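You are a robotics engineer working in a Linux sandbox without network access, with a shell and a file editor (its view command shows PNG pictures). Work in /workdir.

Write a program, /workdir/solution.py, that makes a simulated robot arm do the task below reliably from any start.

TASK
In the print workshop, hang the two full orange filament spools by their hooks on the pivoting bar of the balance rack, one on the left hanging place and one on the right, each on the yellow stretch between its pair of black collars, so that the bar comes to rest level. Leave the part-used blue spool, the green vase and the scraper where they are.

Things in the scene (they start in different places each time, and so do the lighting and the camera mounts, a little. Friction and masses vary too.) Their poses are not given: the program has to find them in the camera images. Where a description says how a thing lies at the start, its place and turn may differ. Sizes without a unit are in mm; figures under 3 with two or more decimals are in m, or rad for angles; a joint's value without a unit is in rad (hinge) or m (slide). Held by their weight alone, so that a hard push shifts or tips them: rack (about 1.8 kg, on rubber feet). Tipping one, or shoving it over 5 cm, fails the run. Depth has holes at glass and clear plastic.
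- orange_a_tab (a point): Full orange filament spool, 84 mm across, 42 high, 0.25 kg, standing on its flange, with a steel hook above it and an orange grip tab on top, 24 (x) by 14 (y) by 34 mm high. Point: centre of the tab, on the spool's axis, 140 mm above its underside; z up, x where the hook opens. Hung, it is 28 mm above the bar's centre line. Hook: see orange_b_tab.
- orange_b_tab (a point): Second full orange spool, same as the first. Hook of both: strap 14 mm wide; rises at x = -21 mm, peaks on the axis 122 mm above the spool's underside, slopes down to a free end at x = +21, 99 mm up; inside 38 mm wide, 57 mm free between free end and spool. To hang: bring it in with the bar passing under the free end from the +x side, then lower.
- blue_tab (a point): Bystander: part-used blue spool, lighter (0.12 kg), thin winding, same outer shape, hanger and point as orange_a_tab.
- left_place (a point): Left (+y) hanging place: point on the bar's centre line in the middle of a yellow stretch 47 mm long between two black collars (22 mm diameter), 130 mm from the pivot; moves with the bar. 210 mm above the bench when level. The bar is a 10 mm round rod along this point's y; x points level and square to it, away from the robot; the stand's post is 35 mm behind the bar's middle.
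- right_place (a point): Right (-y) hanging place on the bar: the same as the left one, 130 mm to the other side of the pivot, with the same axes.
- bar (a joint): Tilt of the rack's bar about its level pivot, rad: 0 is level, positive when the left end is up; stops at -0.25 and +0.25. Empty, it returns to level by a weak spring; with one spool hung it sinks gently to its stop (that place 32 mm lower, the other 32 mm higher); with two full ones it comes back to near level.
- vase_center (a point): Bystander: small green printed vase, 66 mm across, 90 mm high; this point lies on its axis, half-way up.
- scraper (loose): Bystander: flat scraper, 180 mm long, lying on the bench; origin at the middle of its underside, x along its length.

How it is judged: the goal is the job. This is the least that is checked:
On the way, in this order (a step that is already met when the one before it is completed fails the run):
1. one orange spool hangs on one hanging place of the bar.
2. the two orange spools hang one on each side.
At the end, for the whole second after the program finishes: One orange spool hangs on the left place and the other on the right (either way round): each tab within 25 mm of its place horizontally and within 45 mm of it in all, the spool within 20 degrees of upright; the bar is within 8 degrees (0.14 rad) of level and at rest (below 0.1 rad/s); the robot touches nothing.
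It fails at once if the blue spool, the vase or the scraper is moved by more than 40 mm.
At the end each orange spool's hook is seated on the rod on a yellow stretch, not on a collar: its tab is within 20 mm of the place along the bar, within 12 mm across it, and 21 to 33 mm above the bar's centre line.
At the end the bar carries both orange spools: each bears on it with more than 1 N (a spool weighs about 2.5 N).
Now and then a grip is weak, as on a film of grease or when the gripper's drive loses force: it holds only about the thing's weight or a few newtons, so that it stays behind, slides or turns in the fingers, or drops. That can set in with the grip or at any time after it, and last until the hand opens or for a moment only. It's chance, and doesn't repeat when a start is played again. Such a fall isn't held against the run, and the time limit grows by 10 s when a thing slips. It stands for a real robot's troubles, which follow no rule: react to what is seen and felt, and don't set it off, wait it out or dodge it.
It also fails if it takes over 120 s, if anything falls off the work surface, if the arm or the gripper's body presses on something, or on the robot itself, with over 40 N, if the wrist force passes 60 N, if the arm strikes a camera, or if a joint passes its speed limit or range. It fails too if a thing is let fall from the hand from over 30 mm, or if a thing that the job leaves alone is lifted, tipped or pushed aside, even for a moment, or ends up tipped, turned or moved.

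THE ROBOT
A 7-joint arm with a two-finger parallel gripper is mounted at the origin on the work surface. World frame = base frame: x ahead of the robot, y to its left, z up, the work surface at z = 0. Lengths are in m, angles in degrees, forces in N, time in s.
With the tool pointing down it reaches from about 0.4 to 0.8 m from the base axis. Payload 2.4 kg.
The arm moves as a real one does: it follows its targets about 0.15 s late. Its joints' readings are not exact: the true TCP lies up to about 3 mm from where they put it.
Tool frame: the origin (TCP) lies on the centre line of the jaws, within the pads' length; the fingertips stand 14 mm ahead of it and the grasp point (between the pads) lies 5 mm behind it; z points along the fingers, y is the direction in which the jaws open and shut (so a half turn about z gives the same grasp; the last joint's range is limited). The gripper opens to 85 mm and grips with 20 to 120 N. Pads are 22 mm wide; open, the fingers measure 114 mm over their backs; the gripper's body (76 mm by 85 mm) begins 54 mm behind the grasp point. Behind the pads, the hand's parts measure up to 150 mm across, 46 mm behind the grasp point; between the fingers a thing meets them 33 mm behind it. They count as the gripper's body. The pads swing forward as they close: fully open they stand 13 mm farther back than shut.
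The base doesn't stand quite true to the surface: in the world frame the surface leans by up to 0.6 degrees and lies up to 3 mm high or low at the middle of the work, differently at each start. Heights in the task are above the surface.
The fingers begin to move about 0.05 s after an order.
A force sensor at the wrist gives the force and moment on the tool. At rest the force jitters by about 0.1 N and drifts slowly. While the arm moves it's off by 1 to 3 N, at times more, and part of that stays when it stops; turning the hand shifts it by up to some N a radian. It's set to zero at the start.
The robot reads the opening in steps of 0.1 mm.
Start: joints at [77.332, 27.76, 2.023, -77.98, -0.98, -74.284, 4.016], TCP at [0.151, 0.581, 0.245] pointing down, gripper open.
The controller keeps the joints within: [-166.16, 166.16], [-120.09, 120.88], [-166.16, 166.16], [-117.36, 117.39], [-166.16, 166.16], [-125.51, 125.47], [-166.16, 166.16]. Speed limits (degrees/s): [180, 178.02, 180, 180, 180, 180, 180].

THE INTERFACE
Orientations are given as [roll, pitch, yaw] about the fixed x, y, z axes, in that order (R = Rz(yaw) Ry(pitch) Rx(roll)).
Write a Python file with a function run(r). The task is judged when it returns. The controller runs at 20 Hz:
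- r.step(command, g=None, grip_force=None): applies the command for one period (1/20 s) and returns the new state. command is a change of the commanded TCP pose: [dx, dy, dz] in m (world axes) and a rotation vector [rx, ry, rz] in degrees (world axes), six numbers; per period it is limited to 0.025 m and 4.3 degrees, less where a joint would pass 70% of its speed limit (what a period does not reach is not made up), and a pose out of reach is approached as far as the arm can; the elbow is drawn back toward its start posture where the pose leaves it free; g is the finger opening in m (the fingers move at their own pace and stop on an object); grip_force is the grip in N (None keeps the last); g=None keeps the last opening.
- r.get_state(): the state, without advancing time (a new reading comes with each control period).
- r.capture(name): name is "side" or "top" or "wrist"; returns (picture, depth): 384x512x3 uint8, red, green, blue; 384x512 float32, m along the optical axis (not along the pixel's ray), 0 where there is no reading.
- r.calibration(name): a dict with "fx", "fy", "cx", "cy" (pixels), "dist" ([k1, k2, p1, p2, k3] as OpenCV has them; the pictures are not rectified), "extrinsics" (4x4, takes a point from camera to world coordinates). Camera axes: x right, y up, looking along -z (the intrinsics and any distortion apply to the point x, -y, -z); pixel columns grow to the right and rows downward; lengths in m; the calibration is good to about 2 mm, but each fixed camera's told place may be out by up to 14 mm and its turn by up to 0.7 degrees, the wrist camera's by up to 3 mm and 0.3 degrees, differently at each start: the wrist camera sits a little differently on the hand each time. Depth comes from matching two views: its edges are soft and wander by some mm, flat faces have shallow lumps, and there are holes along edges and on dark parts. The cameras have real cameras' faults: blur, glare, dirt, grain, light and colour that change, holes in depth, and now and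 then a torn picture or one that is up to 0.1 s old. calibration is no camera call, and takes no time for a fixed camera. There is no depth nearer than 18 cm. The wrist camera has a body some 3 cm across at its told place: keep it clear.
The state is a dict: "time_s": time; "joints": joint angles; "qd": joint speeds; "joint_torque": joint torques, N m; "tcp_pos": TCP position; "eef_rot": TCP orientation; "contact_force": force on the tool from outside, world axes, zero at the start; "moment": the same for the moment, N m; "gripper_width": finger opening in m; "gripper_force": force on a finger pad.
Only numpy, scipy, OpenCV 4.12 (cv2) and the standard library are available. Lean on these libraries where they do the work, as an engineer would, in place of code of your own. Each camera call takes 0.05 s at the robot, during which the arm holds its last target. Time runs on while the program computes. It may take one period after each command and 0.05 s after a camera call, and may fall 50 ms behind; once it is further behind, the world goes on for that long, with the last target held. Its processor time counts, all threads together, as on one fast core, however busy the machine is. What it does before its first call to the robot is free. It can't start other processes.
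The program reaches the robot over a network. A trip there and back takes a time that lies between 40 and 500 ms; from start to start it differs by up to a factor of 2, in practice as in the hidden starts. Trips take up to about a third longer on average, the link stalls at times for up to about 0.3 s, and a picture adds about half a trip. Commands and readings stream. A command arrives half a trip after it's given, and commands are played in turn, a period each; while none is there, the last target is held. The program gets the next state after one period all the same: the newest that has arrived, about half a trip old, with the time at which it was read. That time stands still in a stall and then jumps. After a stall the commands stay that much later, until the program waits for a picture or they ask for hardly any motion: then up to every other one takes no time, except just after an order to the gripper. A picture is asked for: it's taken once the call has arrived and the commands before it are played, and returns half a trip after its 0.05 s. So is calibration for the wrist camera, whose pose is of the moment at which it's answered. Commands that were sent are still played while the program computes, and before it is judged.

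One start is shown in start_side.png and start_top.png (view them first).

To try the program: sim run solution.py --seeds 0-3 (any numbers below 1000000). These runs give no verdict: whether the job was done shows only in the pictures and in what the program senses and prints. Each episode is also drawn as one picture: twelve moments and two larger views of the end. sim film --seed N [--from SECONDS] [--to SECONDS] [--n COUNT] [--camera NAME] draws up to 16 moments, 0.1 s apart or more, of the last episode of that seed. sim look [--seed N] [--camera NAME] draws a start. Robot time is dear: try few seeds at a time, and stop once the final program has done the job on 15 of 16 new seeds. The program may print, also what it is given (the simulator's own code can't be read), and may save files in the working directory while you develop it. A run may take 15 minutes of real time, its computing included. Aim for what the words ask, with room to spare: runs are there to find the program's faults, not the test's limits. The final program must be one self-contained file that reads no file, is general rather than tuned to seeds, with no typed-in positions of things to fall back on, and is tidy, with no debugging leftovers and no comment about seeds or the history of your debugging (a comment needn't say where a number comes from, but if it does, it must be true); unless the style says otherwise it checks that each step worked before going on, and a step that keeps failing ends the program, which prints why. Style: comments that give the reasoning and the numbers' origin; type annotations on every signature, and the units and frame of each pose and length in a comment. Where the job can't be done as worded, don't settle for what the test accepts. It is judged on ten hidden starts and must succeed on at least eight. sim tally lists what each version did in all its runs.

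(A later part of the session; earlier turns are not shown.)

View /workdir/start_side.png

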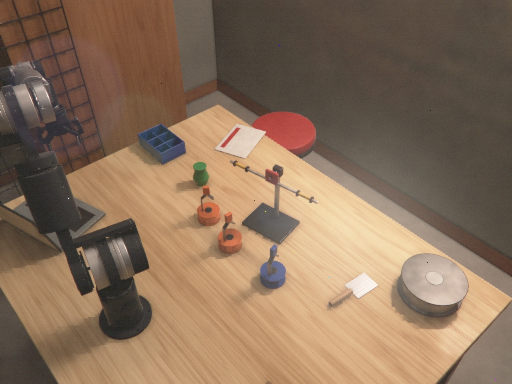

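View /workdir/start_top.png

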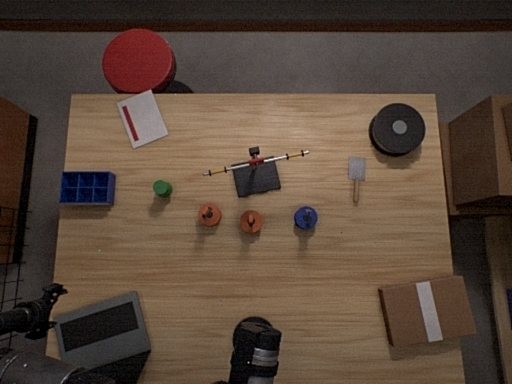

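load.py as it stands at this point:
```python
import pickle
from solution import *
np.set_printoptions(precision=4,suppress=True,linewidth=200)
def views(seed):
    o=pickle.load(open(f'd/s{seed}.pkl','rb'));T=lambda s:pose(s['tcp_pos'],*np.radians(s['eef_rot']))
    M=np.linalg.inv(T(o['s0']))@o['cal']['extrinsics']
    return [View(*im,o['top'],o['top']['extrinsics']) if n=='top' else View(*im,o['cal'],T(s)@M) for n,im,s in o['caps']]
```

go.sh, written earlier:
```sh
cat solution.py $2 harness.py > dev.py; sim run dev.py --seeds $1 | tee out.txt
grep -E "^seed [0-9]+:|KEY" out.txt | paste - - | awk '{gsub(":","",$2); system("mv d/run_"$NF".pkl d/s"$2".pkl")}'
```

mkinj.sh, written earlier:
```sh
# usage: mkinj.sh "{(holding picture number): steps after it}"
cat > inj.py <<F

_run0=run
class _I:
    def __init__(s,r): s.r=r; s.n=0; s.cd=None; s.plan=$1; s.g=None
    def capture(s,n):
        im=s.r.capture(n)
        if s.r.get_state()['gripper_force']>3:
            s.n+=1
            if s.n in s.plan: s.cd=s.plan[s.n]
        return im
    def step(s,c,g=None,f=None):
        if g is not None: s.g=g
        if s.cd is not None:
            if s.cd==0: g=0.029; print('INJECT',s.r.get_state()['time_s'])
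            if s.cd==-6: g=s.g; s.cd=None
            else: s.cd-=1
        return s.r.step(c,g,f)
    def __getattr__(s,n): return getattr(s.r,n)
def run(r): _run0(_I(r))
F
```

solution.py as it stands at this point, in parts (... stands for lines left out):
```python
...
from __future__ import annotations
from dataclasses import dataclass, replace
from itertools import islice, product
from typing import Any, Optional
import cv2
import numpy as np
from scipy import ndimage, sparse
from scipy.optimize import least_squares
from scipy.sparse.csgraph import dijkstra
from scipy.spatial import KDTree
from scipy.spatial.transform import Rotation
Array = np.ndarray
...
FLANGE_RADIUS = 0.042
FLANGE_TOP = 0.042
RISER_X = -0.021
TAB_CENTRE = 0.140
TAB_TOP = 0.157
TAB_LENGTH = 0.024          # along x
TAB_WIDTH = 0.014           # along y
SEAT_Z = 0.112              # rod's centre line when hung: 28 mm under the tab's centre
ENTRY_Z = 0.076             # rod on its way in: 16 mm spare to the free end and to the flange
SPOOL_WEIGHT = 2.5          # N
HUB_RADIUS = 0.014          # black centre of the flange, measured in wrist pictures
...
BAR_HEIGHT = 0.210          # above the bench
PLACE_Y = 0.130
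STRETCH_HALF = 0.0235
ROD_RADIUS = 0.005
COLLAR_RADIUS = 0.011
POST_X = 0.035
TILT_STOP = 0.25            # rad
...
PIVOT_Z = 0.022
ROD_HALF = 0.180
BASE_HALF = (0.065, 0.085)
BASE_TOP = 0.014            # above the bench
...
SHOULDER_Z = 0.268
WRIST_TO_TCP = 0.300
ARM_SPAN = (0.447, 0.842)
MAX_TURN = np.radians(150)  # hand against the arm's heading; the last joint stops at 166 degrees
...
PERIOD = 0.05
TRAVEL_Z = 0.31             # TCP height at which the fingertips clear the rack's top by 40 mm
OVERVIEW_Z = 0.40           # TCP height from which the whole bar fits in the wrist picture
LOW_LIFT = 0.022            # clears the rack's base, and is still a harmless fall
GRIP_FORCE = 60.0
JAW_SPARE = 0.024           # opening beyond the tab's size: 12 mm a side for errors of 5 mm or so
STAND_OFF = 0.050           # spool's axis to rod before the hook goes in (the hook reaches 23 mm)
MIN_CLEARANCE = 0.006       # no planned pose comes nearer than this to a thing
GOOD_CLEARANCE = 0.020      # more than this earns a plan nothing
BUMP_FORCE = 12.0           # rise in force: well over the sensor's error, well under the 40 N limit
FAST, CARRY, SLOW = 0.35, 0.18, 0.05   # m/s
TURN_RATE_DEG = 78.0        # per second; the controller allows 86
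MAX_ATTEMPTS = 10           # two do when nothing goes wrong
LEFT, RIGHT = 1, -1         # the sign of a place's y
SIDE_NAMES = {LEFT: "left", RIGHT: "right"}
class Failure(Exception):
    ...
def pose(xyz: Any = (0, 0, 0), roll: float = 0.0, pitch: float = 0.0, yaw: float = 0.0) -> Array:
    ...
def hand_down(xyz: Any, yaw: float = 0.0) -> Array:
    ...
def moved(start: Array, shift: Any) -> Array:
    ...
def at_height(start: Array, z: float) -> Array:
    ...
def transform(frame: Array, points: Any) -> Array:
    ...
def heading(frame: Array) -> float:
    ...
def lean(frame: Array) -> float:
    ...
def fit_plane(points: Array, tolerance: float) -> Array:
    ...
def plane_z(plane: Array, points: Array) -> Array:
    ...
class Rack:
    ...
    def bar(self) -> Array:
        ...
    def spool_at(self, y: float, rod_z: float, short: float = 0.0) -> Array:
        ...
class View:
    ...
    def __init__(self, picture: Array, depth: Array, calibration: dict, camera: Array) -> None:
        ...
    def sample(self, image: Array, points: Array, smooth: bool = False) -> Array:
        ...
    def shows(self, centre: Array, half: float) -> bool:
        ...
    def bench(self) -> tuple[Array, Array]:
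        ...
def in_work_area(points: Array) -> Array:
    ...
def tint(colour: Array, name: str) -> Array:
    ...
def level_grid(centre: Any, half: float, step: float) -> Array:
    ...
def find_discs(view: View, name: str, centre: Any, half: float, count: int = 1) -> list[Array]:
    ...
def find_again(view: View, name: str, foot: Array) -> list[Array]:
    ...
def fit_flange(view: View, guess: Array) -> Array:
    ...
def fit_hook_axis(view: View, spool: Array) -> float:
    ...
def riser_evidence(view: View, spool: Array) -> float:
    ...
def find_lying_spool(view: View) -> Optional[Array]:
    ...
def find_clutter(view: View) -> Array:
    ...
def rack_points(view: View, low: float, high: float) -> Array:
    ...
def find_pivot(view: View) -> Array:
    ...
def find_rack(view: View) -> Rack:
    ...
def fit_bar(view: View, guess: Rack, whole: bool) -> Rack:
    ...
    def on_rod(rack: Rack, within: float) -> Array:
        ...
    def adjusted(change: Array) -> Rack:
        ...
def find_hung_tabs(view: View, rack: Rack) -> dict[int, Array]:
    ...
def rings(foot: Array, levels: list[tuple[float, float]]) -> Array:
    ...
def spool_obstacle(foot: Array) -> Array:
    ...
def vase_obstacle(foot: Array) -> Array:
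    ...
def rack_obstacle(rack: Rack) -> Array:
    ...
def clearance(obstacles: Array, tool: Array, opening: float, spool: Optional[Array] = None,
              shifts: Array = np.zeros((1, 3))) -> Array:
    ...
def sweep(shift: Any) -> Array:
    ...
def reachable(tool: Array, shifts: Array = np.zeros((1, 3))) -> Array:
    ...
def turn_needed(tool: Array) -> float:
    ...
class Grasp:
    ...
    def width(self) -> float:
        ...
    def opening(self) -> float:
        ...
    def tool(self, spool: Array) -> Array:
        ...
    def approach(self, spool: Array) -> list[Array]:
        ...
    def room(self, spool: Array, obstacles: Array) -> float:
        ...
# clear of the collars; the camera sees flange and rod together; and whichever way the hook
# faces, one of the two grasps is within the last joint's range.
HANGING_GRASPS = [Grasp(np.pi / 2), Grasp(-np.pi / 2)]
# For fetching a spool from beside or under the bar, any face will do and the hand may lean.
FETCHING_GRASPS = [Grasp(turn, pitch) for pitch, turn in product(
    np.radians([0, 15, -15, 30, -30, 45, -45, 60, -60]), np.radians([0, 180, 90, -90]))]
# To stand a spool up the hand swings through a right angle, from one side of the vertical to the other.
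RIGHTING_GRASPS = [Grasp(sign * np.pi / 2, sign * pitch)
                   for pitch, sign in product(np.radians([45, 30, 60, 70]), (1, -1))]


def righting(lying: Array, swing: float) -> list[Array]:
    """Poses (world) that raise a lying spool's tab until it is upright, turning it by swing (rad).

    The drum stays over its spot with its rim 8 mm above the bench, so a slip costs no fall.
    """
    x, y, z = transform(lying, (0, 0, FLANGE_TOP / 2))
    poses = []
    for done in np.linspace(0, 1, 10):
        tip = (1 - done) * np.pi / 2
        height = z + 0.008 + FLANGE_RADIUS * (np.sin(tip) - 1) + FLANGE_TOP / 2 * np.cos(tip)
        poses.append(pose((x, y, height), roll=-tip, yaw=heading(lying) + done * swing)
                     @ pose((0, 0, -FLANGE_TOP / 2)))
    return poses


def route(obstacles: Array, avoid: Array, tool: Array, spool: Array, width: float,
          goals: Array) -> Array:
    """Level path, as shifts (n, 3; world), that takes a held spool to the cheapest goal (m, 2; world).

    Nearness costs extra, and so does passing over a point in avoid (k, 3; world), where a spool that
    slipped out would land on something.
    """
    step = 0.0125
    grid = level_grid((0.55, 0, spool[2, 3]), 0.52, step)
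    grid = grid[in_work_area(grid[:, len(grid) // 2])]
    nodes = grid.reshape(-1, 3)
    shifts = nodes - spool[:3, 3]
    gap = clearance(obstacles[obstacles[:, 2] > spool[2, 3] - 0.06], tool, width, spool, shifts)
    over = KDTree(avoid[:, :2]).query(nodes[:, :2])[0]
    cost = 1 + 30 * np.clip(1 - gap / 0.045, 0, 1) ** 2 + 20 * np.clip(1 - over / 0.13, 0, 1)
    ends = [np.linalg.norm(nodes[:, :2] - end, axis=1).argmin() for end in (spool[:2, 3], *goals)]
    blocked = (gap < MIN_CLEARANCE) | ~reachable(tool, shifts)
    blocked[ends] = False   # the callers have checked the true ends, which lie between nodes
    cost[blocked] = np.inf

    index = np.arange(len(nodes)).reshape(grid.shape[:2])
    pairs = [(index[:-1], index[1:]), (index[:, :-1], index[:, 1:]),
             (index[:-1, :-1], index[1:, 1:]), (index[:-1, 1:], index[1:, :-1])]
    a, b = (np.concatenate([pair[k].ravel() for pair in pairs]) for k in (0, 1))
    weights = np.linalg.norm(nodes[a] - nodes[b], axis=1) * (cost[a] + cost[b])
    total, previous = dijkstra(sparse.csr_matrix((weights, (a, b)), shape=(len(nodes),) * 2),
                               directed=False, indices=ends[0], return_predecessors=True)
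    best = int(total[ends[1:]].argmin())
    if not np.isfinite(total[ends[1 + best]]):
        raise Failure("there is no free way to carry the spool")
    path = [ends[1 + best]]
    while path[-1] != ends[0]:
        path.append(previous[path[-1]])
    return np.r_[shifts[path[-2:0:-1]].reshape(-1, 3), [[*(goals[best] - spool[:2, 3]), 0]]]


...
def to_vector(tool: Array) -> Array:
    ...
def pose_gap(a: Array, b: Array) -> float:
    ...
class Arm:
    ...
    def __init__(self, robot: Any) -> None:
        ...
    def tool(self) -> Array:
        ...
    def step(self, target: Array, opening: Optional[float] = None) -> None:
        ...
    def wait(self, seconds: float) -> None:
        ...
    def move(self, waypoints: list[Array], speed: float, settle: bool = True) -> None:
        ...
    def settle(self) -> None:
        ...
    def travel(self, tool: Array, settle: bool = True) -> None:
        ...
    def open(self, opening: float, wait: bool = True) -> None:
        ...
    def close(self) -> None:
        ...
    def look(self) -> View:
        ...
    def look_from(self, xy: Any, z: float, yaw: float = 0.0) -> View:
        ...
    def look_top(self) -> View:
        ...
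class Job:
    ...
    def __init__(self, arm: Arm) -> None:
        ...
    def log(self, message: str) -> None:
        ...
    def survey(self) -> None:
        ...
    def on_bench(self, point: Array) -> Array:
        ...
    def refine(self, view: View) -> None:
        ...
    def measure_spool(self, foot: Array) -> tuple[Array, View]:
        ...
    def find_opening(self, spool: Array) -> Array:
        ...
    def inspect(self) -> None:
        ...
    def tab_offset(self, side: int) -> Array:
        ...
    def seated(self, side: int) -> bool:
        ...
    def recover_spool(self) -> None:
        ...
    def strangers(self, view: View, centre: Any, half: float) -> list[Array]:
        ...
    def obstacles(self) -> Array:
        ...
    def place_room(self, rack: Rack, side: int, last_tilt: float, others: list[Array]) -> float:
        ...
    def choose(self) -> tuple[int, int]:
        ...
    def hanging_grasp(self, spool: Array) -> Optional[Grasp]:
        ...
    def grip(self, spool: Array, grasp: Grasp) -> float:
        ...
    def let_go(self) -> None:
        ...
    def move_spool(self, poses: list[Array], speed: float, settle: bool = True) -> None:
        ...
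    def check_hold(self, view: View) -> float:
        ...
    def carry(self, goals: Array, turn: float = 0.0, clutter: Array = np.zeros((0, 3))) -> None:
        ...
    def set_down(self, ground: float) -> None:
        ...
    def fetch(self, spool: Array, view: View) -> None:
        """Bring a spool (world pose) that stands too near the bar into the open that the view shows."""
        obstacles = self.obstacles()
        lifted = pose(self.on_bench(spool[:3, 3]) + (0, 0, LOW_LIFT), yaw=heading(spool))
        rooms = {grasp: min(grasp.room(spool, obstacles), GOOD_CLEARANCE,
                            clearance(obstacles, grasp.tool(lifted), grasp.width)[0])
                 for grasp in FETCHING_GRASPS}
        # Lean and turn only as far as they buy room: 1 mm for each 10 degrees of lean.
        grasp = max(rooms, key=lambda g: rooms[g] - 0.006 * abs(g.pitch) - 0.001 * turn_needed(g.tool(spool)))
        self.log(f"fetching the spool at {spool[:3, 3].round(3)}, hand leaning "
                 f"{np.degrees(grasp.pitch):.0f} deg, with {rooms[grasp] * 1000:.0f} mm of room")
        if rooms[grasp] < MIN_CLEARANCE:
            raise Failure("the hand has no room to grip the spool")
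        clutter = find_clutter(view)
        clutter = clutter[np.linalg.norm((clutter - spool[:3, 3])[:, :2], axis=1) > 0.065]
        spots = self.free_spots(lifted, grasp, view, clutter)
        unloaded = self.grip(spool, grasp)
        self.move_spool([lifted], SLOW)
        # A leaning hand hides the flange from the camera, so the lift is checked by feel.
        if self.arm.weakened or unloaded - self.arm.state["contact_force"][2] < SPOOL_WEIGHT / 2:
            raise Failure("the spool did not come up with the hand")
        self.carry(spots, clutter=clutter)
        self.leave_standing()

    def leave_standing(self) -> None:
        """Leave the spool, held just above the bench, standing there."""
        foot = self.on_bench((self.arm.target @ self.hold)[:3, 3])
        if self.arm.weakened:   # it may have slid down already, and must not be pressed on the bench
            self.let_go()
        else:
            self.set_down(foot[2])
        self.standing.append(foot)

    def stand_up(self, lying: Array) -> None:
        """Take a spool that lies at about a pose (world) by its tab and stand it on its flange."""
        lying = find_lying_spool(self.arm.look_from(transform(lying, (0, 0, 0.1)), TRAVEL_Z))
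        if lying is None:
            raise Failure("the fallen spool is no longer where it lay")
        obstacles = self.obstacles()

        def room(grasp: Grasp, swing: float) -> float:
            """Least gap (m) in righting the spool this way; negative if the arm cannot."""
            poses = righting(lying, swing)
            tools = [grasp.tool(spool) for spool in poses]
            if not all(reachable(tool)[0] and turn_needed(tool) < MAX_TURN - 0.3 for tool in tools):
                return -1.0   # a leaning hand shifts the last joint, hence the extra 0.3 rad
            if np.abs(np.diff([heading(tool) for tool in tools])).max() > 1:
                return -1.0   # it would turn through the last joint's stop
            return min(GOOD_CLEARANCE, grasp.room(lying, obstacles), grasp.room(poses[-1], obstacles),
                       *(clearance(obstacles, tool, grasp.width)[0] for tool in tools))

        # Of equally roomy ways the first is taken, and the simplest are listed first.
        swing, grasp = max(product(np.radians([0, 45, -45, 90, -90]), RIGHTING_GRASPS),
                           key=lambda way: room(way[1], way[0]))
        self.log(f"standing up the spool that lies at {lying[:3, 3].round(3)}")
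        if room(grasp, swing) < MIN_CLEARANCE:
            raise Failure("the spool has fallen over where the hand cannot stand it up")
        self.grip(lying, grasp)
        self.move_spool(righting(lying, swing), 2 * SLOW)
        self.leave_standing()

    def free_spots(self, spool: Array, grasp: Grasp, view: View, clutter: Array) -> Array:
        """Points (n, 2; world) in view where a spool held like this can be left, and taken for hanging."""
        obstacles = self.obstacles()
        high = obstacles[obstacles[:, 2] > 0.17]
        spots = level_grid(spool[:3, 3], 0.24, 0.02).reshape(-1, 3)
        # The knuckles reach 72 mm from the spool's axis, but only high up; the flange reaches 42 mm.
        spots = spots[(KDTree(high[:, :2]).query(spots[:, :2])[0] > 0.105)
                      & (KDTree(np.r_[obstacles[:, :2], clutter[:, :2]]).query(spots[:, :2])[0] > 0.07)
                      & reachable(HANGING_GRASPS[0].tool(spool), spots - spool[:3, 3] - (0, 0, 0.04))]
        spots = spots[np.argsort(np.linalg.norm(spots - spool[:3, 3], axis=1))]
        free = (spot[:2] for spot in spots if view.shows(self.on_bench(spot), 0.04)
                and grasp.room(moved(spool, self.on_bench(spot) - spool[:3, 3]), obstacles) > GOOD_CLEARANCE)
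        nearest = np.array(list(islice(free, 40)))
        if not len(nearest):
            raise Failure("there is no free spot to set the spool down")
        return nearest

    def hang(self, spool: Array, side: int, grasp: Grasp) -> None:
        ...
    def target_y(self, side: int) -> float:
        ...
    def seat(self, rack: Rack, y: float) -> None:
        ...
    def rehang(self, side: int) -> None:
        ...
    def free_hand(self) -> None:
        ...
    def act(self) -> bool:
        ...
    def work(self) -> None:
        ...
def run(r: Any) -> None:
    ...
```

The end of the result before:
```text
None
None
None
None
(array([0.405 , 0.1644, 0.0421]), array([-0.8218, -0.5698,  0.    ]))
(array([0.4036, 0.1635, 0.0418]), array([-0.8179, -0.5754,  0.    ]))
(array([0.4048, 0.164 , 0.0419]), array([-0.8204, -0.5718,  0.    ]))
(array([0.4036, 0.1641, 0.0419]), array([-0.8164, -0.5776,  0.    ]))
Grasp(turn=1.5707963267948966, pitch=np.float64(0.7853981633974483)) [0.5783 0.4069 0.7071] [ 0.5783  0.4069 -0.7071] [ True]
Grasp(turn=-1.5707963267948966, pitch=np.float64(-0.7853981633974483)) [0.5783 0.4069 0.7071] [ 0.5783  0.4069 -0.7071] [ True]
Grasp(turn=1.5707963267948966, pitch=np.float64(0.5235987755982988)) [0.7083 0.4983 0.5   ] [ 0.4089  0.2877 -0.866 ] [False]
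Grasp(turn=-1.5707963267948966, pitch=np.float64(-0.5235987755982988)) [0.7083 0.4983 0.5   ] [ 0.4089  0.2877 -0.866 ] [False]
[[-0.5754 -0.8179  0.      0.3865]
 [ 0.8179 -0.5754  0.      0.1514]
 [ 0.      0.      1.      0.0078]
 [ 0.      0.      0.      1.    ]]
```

```bash
cd /workdir; python3 - <<'E'
s=open('solution.py').read()
def rep(a,b,n=1):
    global s
    assert s.count(a)==n,(a,s.count(a))
    s=s.replace(a,b)
def between(a,b,new):
    global s
    i=s.index(a);j=s.index(b,i) if b else len(s);s=s[:i]+new+s[j:]
between("RIGHTING_GRASPS = [","\n\n\ndef righting",'''RIGHTING_GRASPS = [Grasp(sign * np.pi / 2, -sign * pitch)
                   for pitch, sign in product(np.radians([45, 30, 60, 70]), (1, -1))]
# Just to swing a lying spool round, the hand may stand upright or lean back over the drum.
SWINGING_GRASPS = [Grasp(sign * np.pi / 2, -sign * pitch)
                   for pitch, sign in product(np.radians([90, 105, 120, 135]), (1, -1))]''')
between("def righting(","def route(",'''def righting(lying: Array, swing: float, rise: float) -> list[Array]:
    """Poses (world) that raise a lying spool's tab by rise while swinging it about the vertical (rad).

    The drum stays over its spot, with its rim 16 mm up: over the rack's base, and a harmless fall.
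    """
    x, y, z = transform(lying, (0, 0, FLANGE_TOP / 2))
    poses = []
    for done in np.linspace(0, 1, 10):
        tip = np.pi / 2 - done * rise
        height = z + 0.016 + FLANGE_RADIUS * (np.sin(tip) - 1) + FLANGE_TOP / 2 * np.cos(tip)
        poses.append(pose((x, y, height), roll=-tip, yaw=heading(lying) + done * swing)
                     @ pose((0, 0, -FLANGE_TOP / 2)))
    return poses


def plan_righting(lying: Array, obstacles: Array, grasps: list[Grasp], swings: Array,
                  rise: float) -> Optional[tuple[Grasp, list[Array]]]:
    """The first grasp and swing (rad) that the arm has reach and room for, with the spool's poses."""
    for swing, grasp in product(swings, grasps):
        poses = righting(lying, swing, rise)
        tools = [grasp.tool(spool) for spool in poses]
        # A leaning hand shifts the last joint, hence 0.3 rad in hand; a jump in heading would cross its stop.
        if (all(reachable(tool)[0] and turn_needed(tool) < MAX_TURN - 0.3 for tool in tools)
                and np.abs(np.diff([heading(tool) for tool in tools])).max() < 1
                and min(grasp.room(lying, obstacles), grasp.room(poses[-1], obstacles)) > MIN_CLEARANCE
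                and all(clearance(obstacles, tool, grasp.width, spool)[0] > 0.001
                        for tool, spool in zip(tools, poses))):
            return grasp, poses
    return None


''')
between('''        self.carry(spots, clutter=clutter)
        self.leave''','''    def free_spots''','''        self.carry(spots, clutter=clutter)
        foot = self.on_bench((self.arm.target @ self.hold)[:3, 3])
        if self.arm.weakened:   # it may have slid down already, and must not be pressed on the bench
            self.let_go()
        else:
            self.set_down(foot[2])
        self.standing.append(foot)

    def stand_up(self, lying: Array) -> None:
        """Take a spool that lies at about a pose (world) by its tab and stand it on its flange."""
        obstacles = self.obstacles()
        swings = np.radians([0, 45, -45, 90, -90])
        for _ in range(2):
            lying = find_lying_spool(self.arm.look_from(transform(lying, (0, 0, 0.1)), TRAVEL_Z))
            if lying is None:
                raise Failure("the fallen spool is no longer where it lay")
            self.log(f"the spool lies on its side at {lying[:3, 3].round(3)}")
            # With its tab toward the arm's base it is out of reach for that, so it is swung round first.
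            helpful = [swing for swing in np.radians([45, -45, 90, -90, 135, -135]) if plan_righting(
                righting(lying, swing, 0)[-1], obstacles, RIGHTING_GRASPS, swings, np.pi / 2)]
            direct = plan_righting(lying, obstacles, RIGHTING_GRASPS, swings, np.pi / 2)
            plan = direct or plan_righting(lying, obstacles, SWINGING_GRASPS, np.array(helpful), 0)
            if plan is None:
                break
            grasp, poses = plan
            self.grip(lying, grasp)
            self.move_spool(poses, 2 * SLOW)
            lying, self.last_seen = poses[-1], poses[-1][:3, 3]
            if direct:
                self.let_go()
                self.standing.append(self.on_bench(self.last_seen))
                return
            self.set_down(self.on_bench(self.last_seen)[2])
        raise Failure("the spool has fallen over where the hand cannot stand it up")

''')
open('solution.py','w').write(s)
E
python3 - <<'E'
from load import *
import time
V=views(12);p=find_lying_spool(V[6]);rk=find_rack(V[1])
ob=np.vstack([rack_obstacle(rk),spool_obstacle(np.array([.468,.05,0]))])
sw=np.radians([0,45,-45,90,-90])
t=time.time()
print(plan_righting(p,ob,RIGHTING_GRASPS,sw,np.pi/2))
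h=[s for s in np.radians([45,-45,90,-90,135,-135]) if plan_righting(righting(p,s,0)[-1],ob,RIGHTING_GRASPS,sw,np.pi/2)];print(np.degrees(h))
r=plan_righting(p,ob,SWINGING_GRASPS,h,0);print(r and r[0],time.time()-t)
n=0;d=0;m=0
for x in (.42,.5,.58):
  for yaw in np.radians(np.arange(0,360,45)):
    p=pose((x,.25,.042),roll=-np.pi/2,yaw=yaw)@pose((0,0,-.021));n+=1
    if plan_righting(p,ob,RIGHTING_GRASPS,sw,np.pi/2): d+=1
    elif plan_righting(p,ob,SWINGING_GRASPS,[s for s in np.radians([45,-45,90,-90,135,-135]) if plan_righting(righting(p,s,0)[-1],ob,RIGHTING_GRASPS,sw,np.pi/2)],0): m+=1
print(n,d,m)
E
```

```text
None
[ -90. -135.]
None 0.12023735046386719
24 7 16
```

```bash
cd /workdir; python3 - <<'E'
from load import *
V=views(12);p=find_lying_spool(V[6]);rk=find_rack(V[1])
ob=np.vstack([rack_obstacle(rk),spool_obstacle(np.array([.468,.05,0]))])
for g in SWINGING_GRASPS:
    P=righting(p,-np.pi/2,0);T=[g.tool(x) for x in P]
    print(np.degrees([g.turn,g.pitch]),[int(reachable(t)[0]) for t in T],np.degrees([turn_needed(t) for t in T[::3]]).round(),g.room(p,ob),g.room(P[-1],ob))
E
bash mkinj.sh "{4:14}"; bash go.sh 30 inj.py
```

```text
[ 90. -90.] [0, 0, 0, 0, 0, 0, 0, 0, 0, 0] [161. 203. 119.  87.] -1.0 -1.0
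[-90.  90.] [0, 0, 0, 0, 0, 0, 0, 0, 0, 0] [19. 23. 61. 93.] -1.0 -1.0
[  90. -105.] [0, 0, 0, 0, 0, 0, 0, 0, 0, 0] [161. 203. 119.  87.] -1.0 -1.0
[-90. 105.] [0, 0, 0, 0, 0, 0, 0, 0, 0, 0] [19. 23. 61. 93.] -1.0 -1.0
[  90. -120.] [0, 0, 0, 0, 0, 0, 0, 0, 0, 0] [161. 203. 119.  87.] -1.0 -1.0
[-90. 120.] [0, 0, 0, 0, 0, 0, 0, 0, 0, 0] [19. 23. 61. 93.] -1.0 -1.0
[  90. -135.] [1, 1, 1, 1, 1, 1, 1, 1, 1, 0] [161. 203. 119.  87.] -1.0 -1.0
[-90. 135.] [1, 1, 1, 1, 1, 1, 1, 1, 1, 0] [19. 23. 61. 93.] 0.04215269365906715 -1.0
seed 30: ran (53.29 s, 1.14 s of it while the program computed)
  peaks (forces smoothed over 0.04 s; joint_speed as a share of its limit): {'wrist_N': 12.95, 'joint_speed': 0.46}
  printed:
    [  5.3 s] next: the right place, with 110 mm of room
    [  9.1 s] spool at [ 0.409 -0.223 -0.004], opening toward -113 deg (certainty 1.0)
    [ 14.5 s] lifted, slip 0.4 mm
    [ 18.9 s] at the bar, slip 0.1 mm, place corrected by [ 1.2 -2.2  0.3] mm
    [ 25.9 s] bar tilt +0.249 rad; right tab [ 1.4  0.7 27.2] mm
    [ 25.9 s] next: the left place, with 110 mm of room
    [ 30.4 s] spool at [ 0.564  0.117 -0.005], opening toward -1 deg (certainty 0.8)
    [ 36.0 s] lifted, slip 0.7 mm
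    [ 44.8 s] at the bar, slip 0.4 mm, place corrected by [ 2.7 -3.2 -0.5] mm
    INJECT 45.5667
    [ 46.4 s] trouble: the spool slipped out of the fingers
    [ 51.8 s] bar tilt +0.015 rad; left tab [ 0.3 -8.3 26.3] mm; right tab [ 0.6  5.2 27.2] mm
    [ 51.8 s] done: both spools hang and the bar is level
    KEY 3016190031
seed 30 drawn, picture: /workdir/pics/film_25_30.png
1 run
```

```bash
cd /workdir; python3 - <<'E'
s=open('solution.py').read()
def rep(a,b,n=1):
    global s
    assert s.count(a)==n,(a,s.count(a))
    s=s.replace(a,b)
rep("[90, 105, 120, 135]","[90, 105, 118, 128]")
rep('''    for swing, grasp in product(swings, grasps):
''','''    drum = rings(np.zeros(3), [(FLANGE_RADIUS, 0), (FLANGE_RADIUS, FLANGE_TOP)])
    drum[:, :3] = transform(lying, drum[:, :3])
    for swing, grasp in product(swings, grasps):
''')
rep('''                and min(grasp.room(lying, obstacles), grasp.room(poses[-1], obstacles)) > MIN_CLEARANCE
''','''                and grasp.room(lying, np.r_[obstacles, drum]) > MIN_CLEARANCE
                and grasp.room(poses[-1], obstacles) > MIN_CLEARANCE
''')
open('solution.py','w').write(s)
E
cat > inj_tip.py <<'E'

_hang=Job.hang
def _tip(self,spool,side,grasp):
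    Job.hang=_hang
    self.grip(spool,grasp)
    ob=self.obstacles()
    best=None
    for sg in (1,-1):
        p=pose(spool[:3,3]+(0,0,.045),yaw=heading(spool))@pose(roll=sg*np.radians(62))
        d=np.linalg.norm(ob[:,:2]-transform(p,(0,0,.16))[:2],axis=1).min()
        if reachable(grasp.tool(p))[0] and (best is None or d>best[0]): best=(d,p)
    self.move_spool([moved(spool,(0,0,.045)),best[1]],SLOW)
    self.arm.open(.08); self.arm.wait(1)
    raise Failure('TEST tipped')
Job.hang=_tip
E
cat > inj_off.py <<'E'

_ty=Job.target_y
def _off(self,side):
    if -side in self.hung:
        Job.target_y=_ty; return side*(PLACE_Y-0.029)
    return _ty(self,side)
Job.target_y=_off
E
bash go.sh 10,17,25 inj_tip.py; bash go.sh 13 inj_off.py
```

```text
seed 10: ran (16.02 s, 0.38 s of it while the program computed)
  peaks (forces smoothed over 0.04 s; joint_speed as a share of its limit): {'wrist_N': 3.32, 'joint_speed': 0.39}
  printed:
    [  5.8 s] next: the right place, with 87 mm of room
    [ 10.3 s] spool at [ 0.526  0.103 -0.003], opening toward -35 deg (certainty 0.9)
    Traceback (most recent call last):
      File "/workdir/dev.py", line 1238, in run
        try: _run(w)
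             ~~~~^^^
      File "/workdir/dev.py", line 1208, in run
        Job(Arm(r)).work()
        ~~~~~~~~~~~~~~~~^^
      File "/workdir/dev.py", line 1196, in work
        if not self.act():
               ~~~~~~~~^^
      File "/workdir/dev.py", line 1185, in act
        self.hang(spool, side, self.hanging_grasp(spool))
        ~~~~~~~~~^^^^^^^^^^^^^^^^^^^^^^^^^^^^^^^^^^^^^^^^
      File "/workdir/dev.py", line 1222, in _tip
        self.move_spool([moved(spool,(0,0,.045)),best[1]],SLOW)
                                                 ~~~~^^^
    TypeError: 'NoneType' object is not subscriptable
    
    KEY 2255860097
seed 17: ran (16.06 s, 0.42 s of it while the program computed)
  peaks (forces smoothed over 0.04 s; joint_speed as a share of its limit): {'wrist_N': 12.56, 'joint_speed': 0.28}
  printed:
    [  5.7 s] next: the left place, with 151 mm of room
    [ 10.4 s] spool at [0.553 0.263 0.004], opening toward -92 deg (certainty 0.5)
    Traceback (most recent call last):
      File "/workdir/dev.py", line 1238, in run
        try: _run(w)
             ~~~~^^^
      File "/workdir/dev.py", line 1208, in run
        Job(Arm(r)).work()
        ~~~~~~~~~~~~~~~~^^
      File "/workdir/dev.py", line 1196, in work
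        if not self.act():
               ~~~~~~~~^^
      File "/workdir/dev.py", line 1185, in act
        self.hang(spool, side, self.hanging_grasp(spool))
        ~~~~~~~~~^^^^^^^^^^^^^^^^^^^^^^^^^^^^^^^^^^^^^^^^
      File "/workdir/dev.py", line 1222, in _tip
        self.move_spool([moved(spool,(0,0,.045)),best[1]],SLOW)
                                                 ~~~~^^^
    TypeError: 'NoneType' object is not subscriptable
    
    KEY 655175963
seed 25: ran (92.74 s, 1.46 s of it while the program computed)
  peaks (forces smoothed over 0.04 s; joint_speed as a share of its limit): {'wrist_N': 10.12, 'joint_speed': 0.67}
  printed:
    [  6.0 s] next: the right place, with 146 mm of room
    [ 11.3 s] spool at [0.475 0.043 0.001], opening toward -153 deg (certainty 0.7)
    [ 22.1 s] trouble: TEST tipped
    [ 29.4 s] the spool lies on its side at [0.48  0.066 0.043]
    [ 40.2 s] next: the right place, with 146 mm of room
    [ 45.9 s] spool at [0.465 0.098 0.001], opening toward -145 deg (certainty 0.8)
    [ 52.2 s] lifted, slip 1.1 mm
    [ 57.2 s] at the bar, slip 0.1 mm, place corrected by [-1.4 -3.5 -0.3] mm
    [ 65.3 s] bar tilt +0.250 rad; right tab [ 0.4  9.8 26.4] mm
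    [ 65.3 s] next: the left place, with 170 mm of room
    [ 70.9 s] spool at [0.343 0.337 0.001], opening toward -133 deg (certainty 1.0)
    [ 76.9 s] lifted, slip 0.7 mm
    [ 81.8 s] at the bar, slip 0.1 mm, place corrected by [-0.4 -3.9 -0.4] mm
    [ 91.1 s] bar tilt +0.024 rad; left tab [ 1.2  7.2 26.7] mm; right tab [ 1.2 12.7 26.6] mm
    [ 91.1 s] done: both spools hang and the bar is level
    KEY 1992859907
seed 10 drawn, picture: /workdir/pics/film_28_10.png
seed 17 drawn, picture: /workdir/pics/film_28_17.png
seed 25 drawn, picture: /workdir/pics/film_28_25.png
3 run
seed 13: ran (70.08 s, 1.28 s of it while the program computed)
  peaks (forces smoothed over 0.04 s; joint_speed as a share of its limit): {'wrist_N': 9.21, 'joint_speed': 0.48}
  printed:
    [  5.5 s] next: the right place, with 35 mm of room
    [ 11.0 s] spool at [ 0.485 -0.165  0.002], opening toward -2 deg (certainty 1.0)
    [ 17.6 s] lifted, slip 0.8 mm
    [ 20.9 s] at the bar, slip 0.1 mm, place corrected by [-3.6  4.3 -0.9] mm
    [ 29.0 s] bar tilt +0.250 rad; right tab [ 0.8 -2.7 26.5] mm
    [ 29.0 s] next: the left place, with 35 mm of room
    [ 34.0 s] spool at [0.456 0.091 0.003], opening toward 14 deg (certainty 0.5)
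    [ 40.0 s] lifted, slip 1.4 mm
    [ 43.6 s] at the bar, slip 0.1 mm, place corrected by [-3.2  3.6  0.4] mm
    [ 52.8 s] bar tilt +0.087 rad; left tab [ -0.2 -28.7  35.9] mm; right tab [ 0.2  0.8 27. ] mm
    [ 52.8 s] seating the left spool again
    [ 68.5 s] bar tilt -0.019 rad; left tab [ 0.7  1.5 26.5] mm; right tab [ 1.2  2.2 26.4] mm
    [ 68.5 s] done: both spools hang and the bar is level
    KEY 2964846742
seed 13 drawn, picture: /workdir/pics/film_29_13.png
1 run
```

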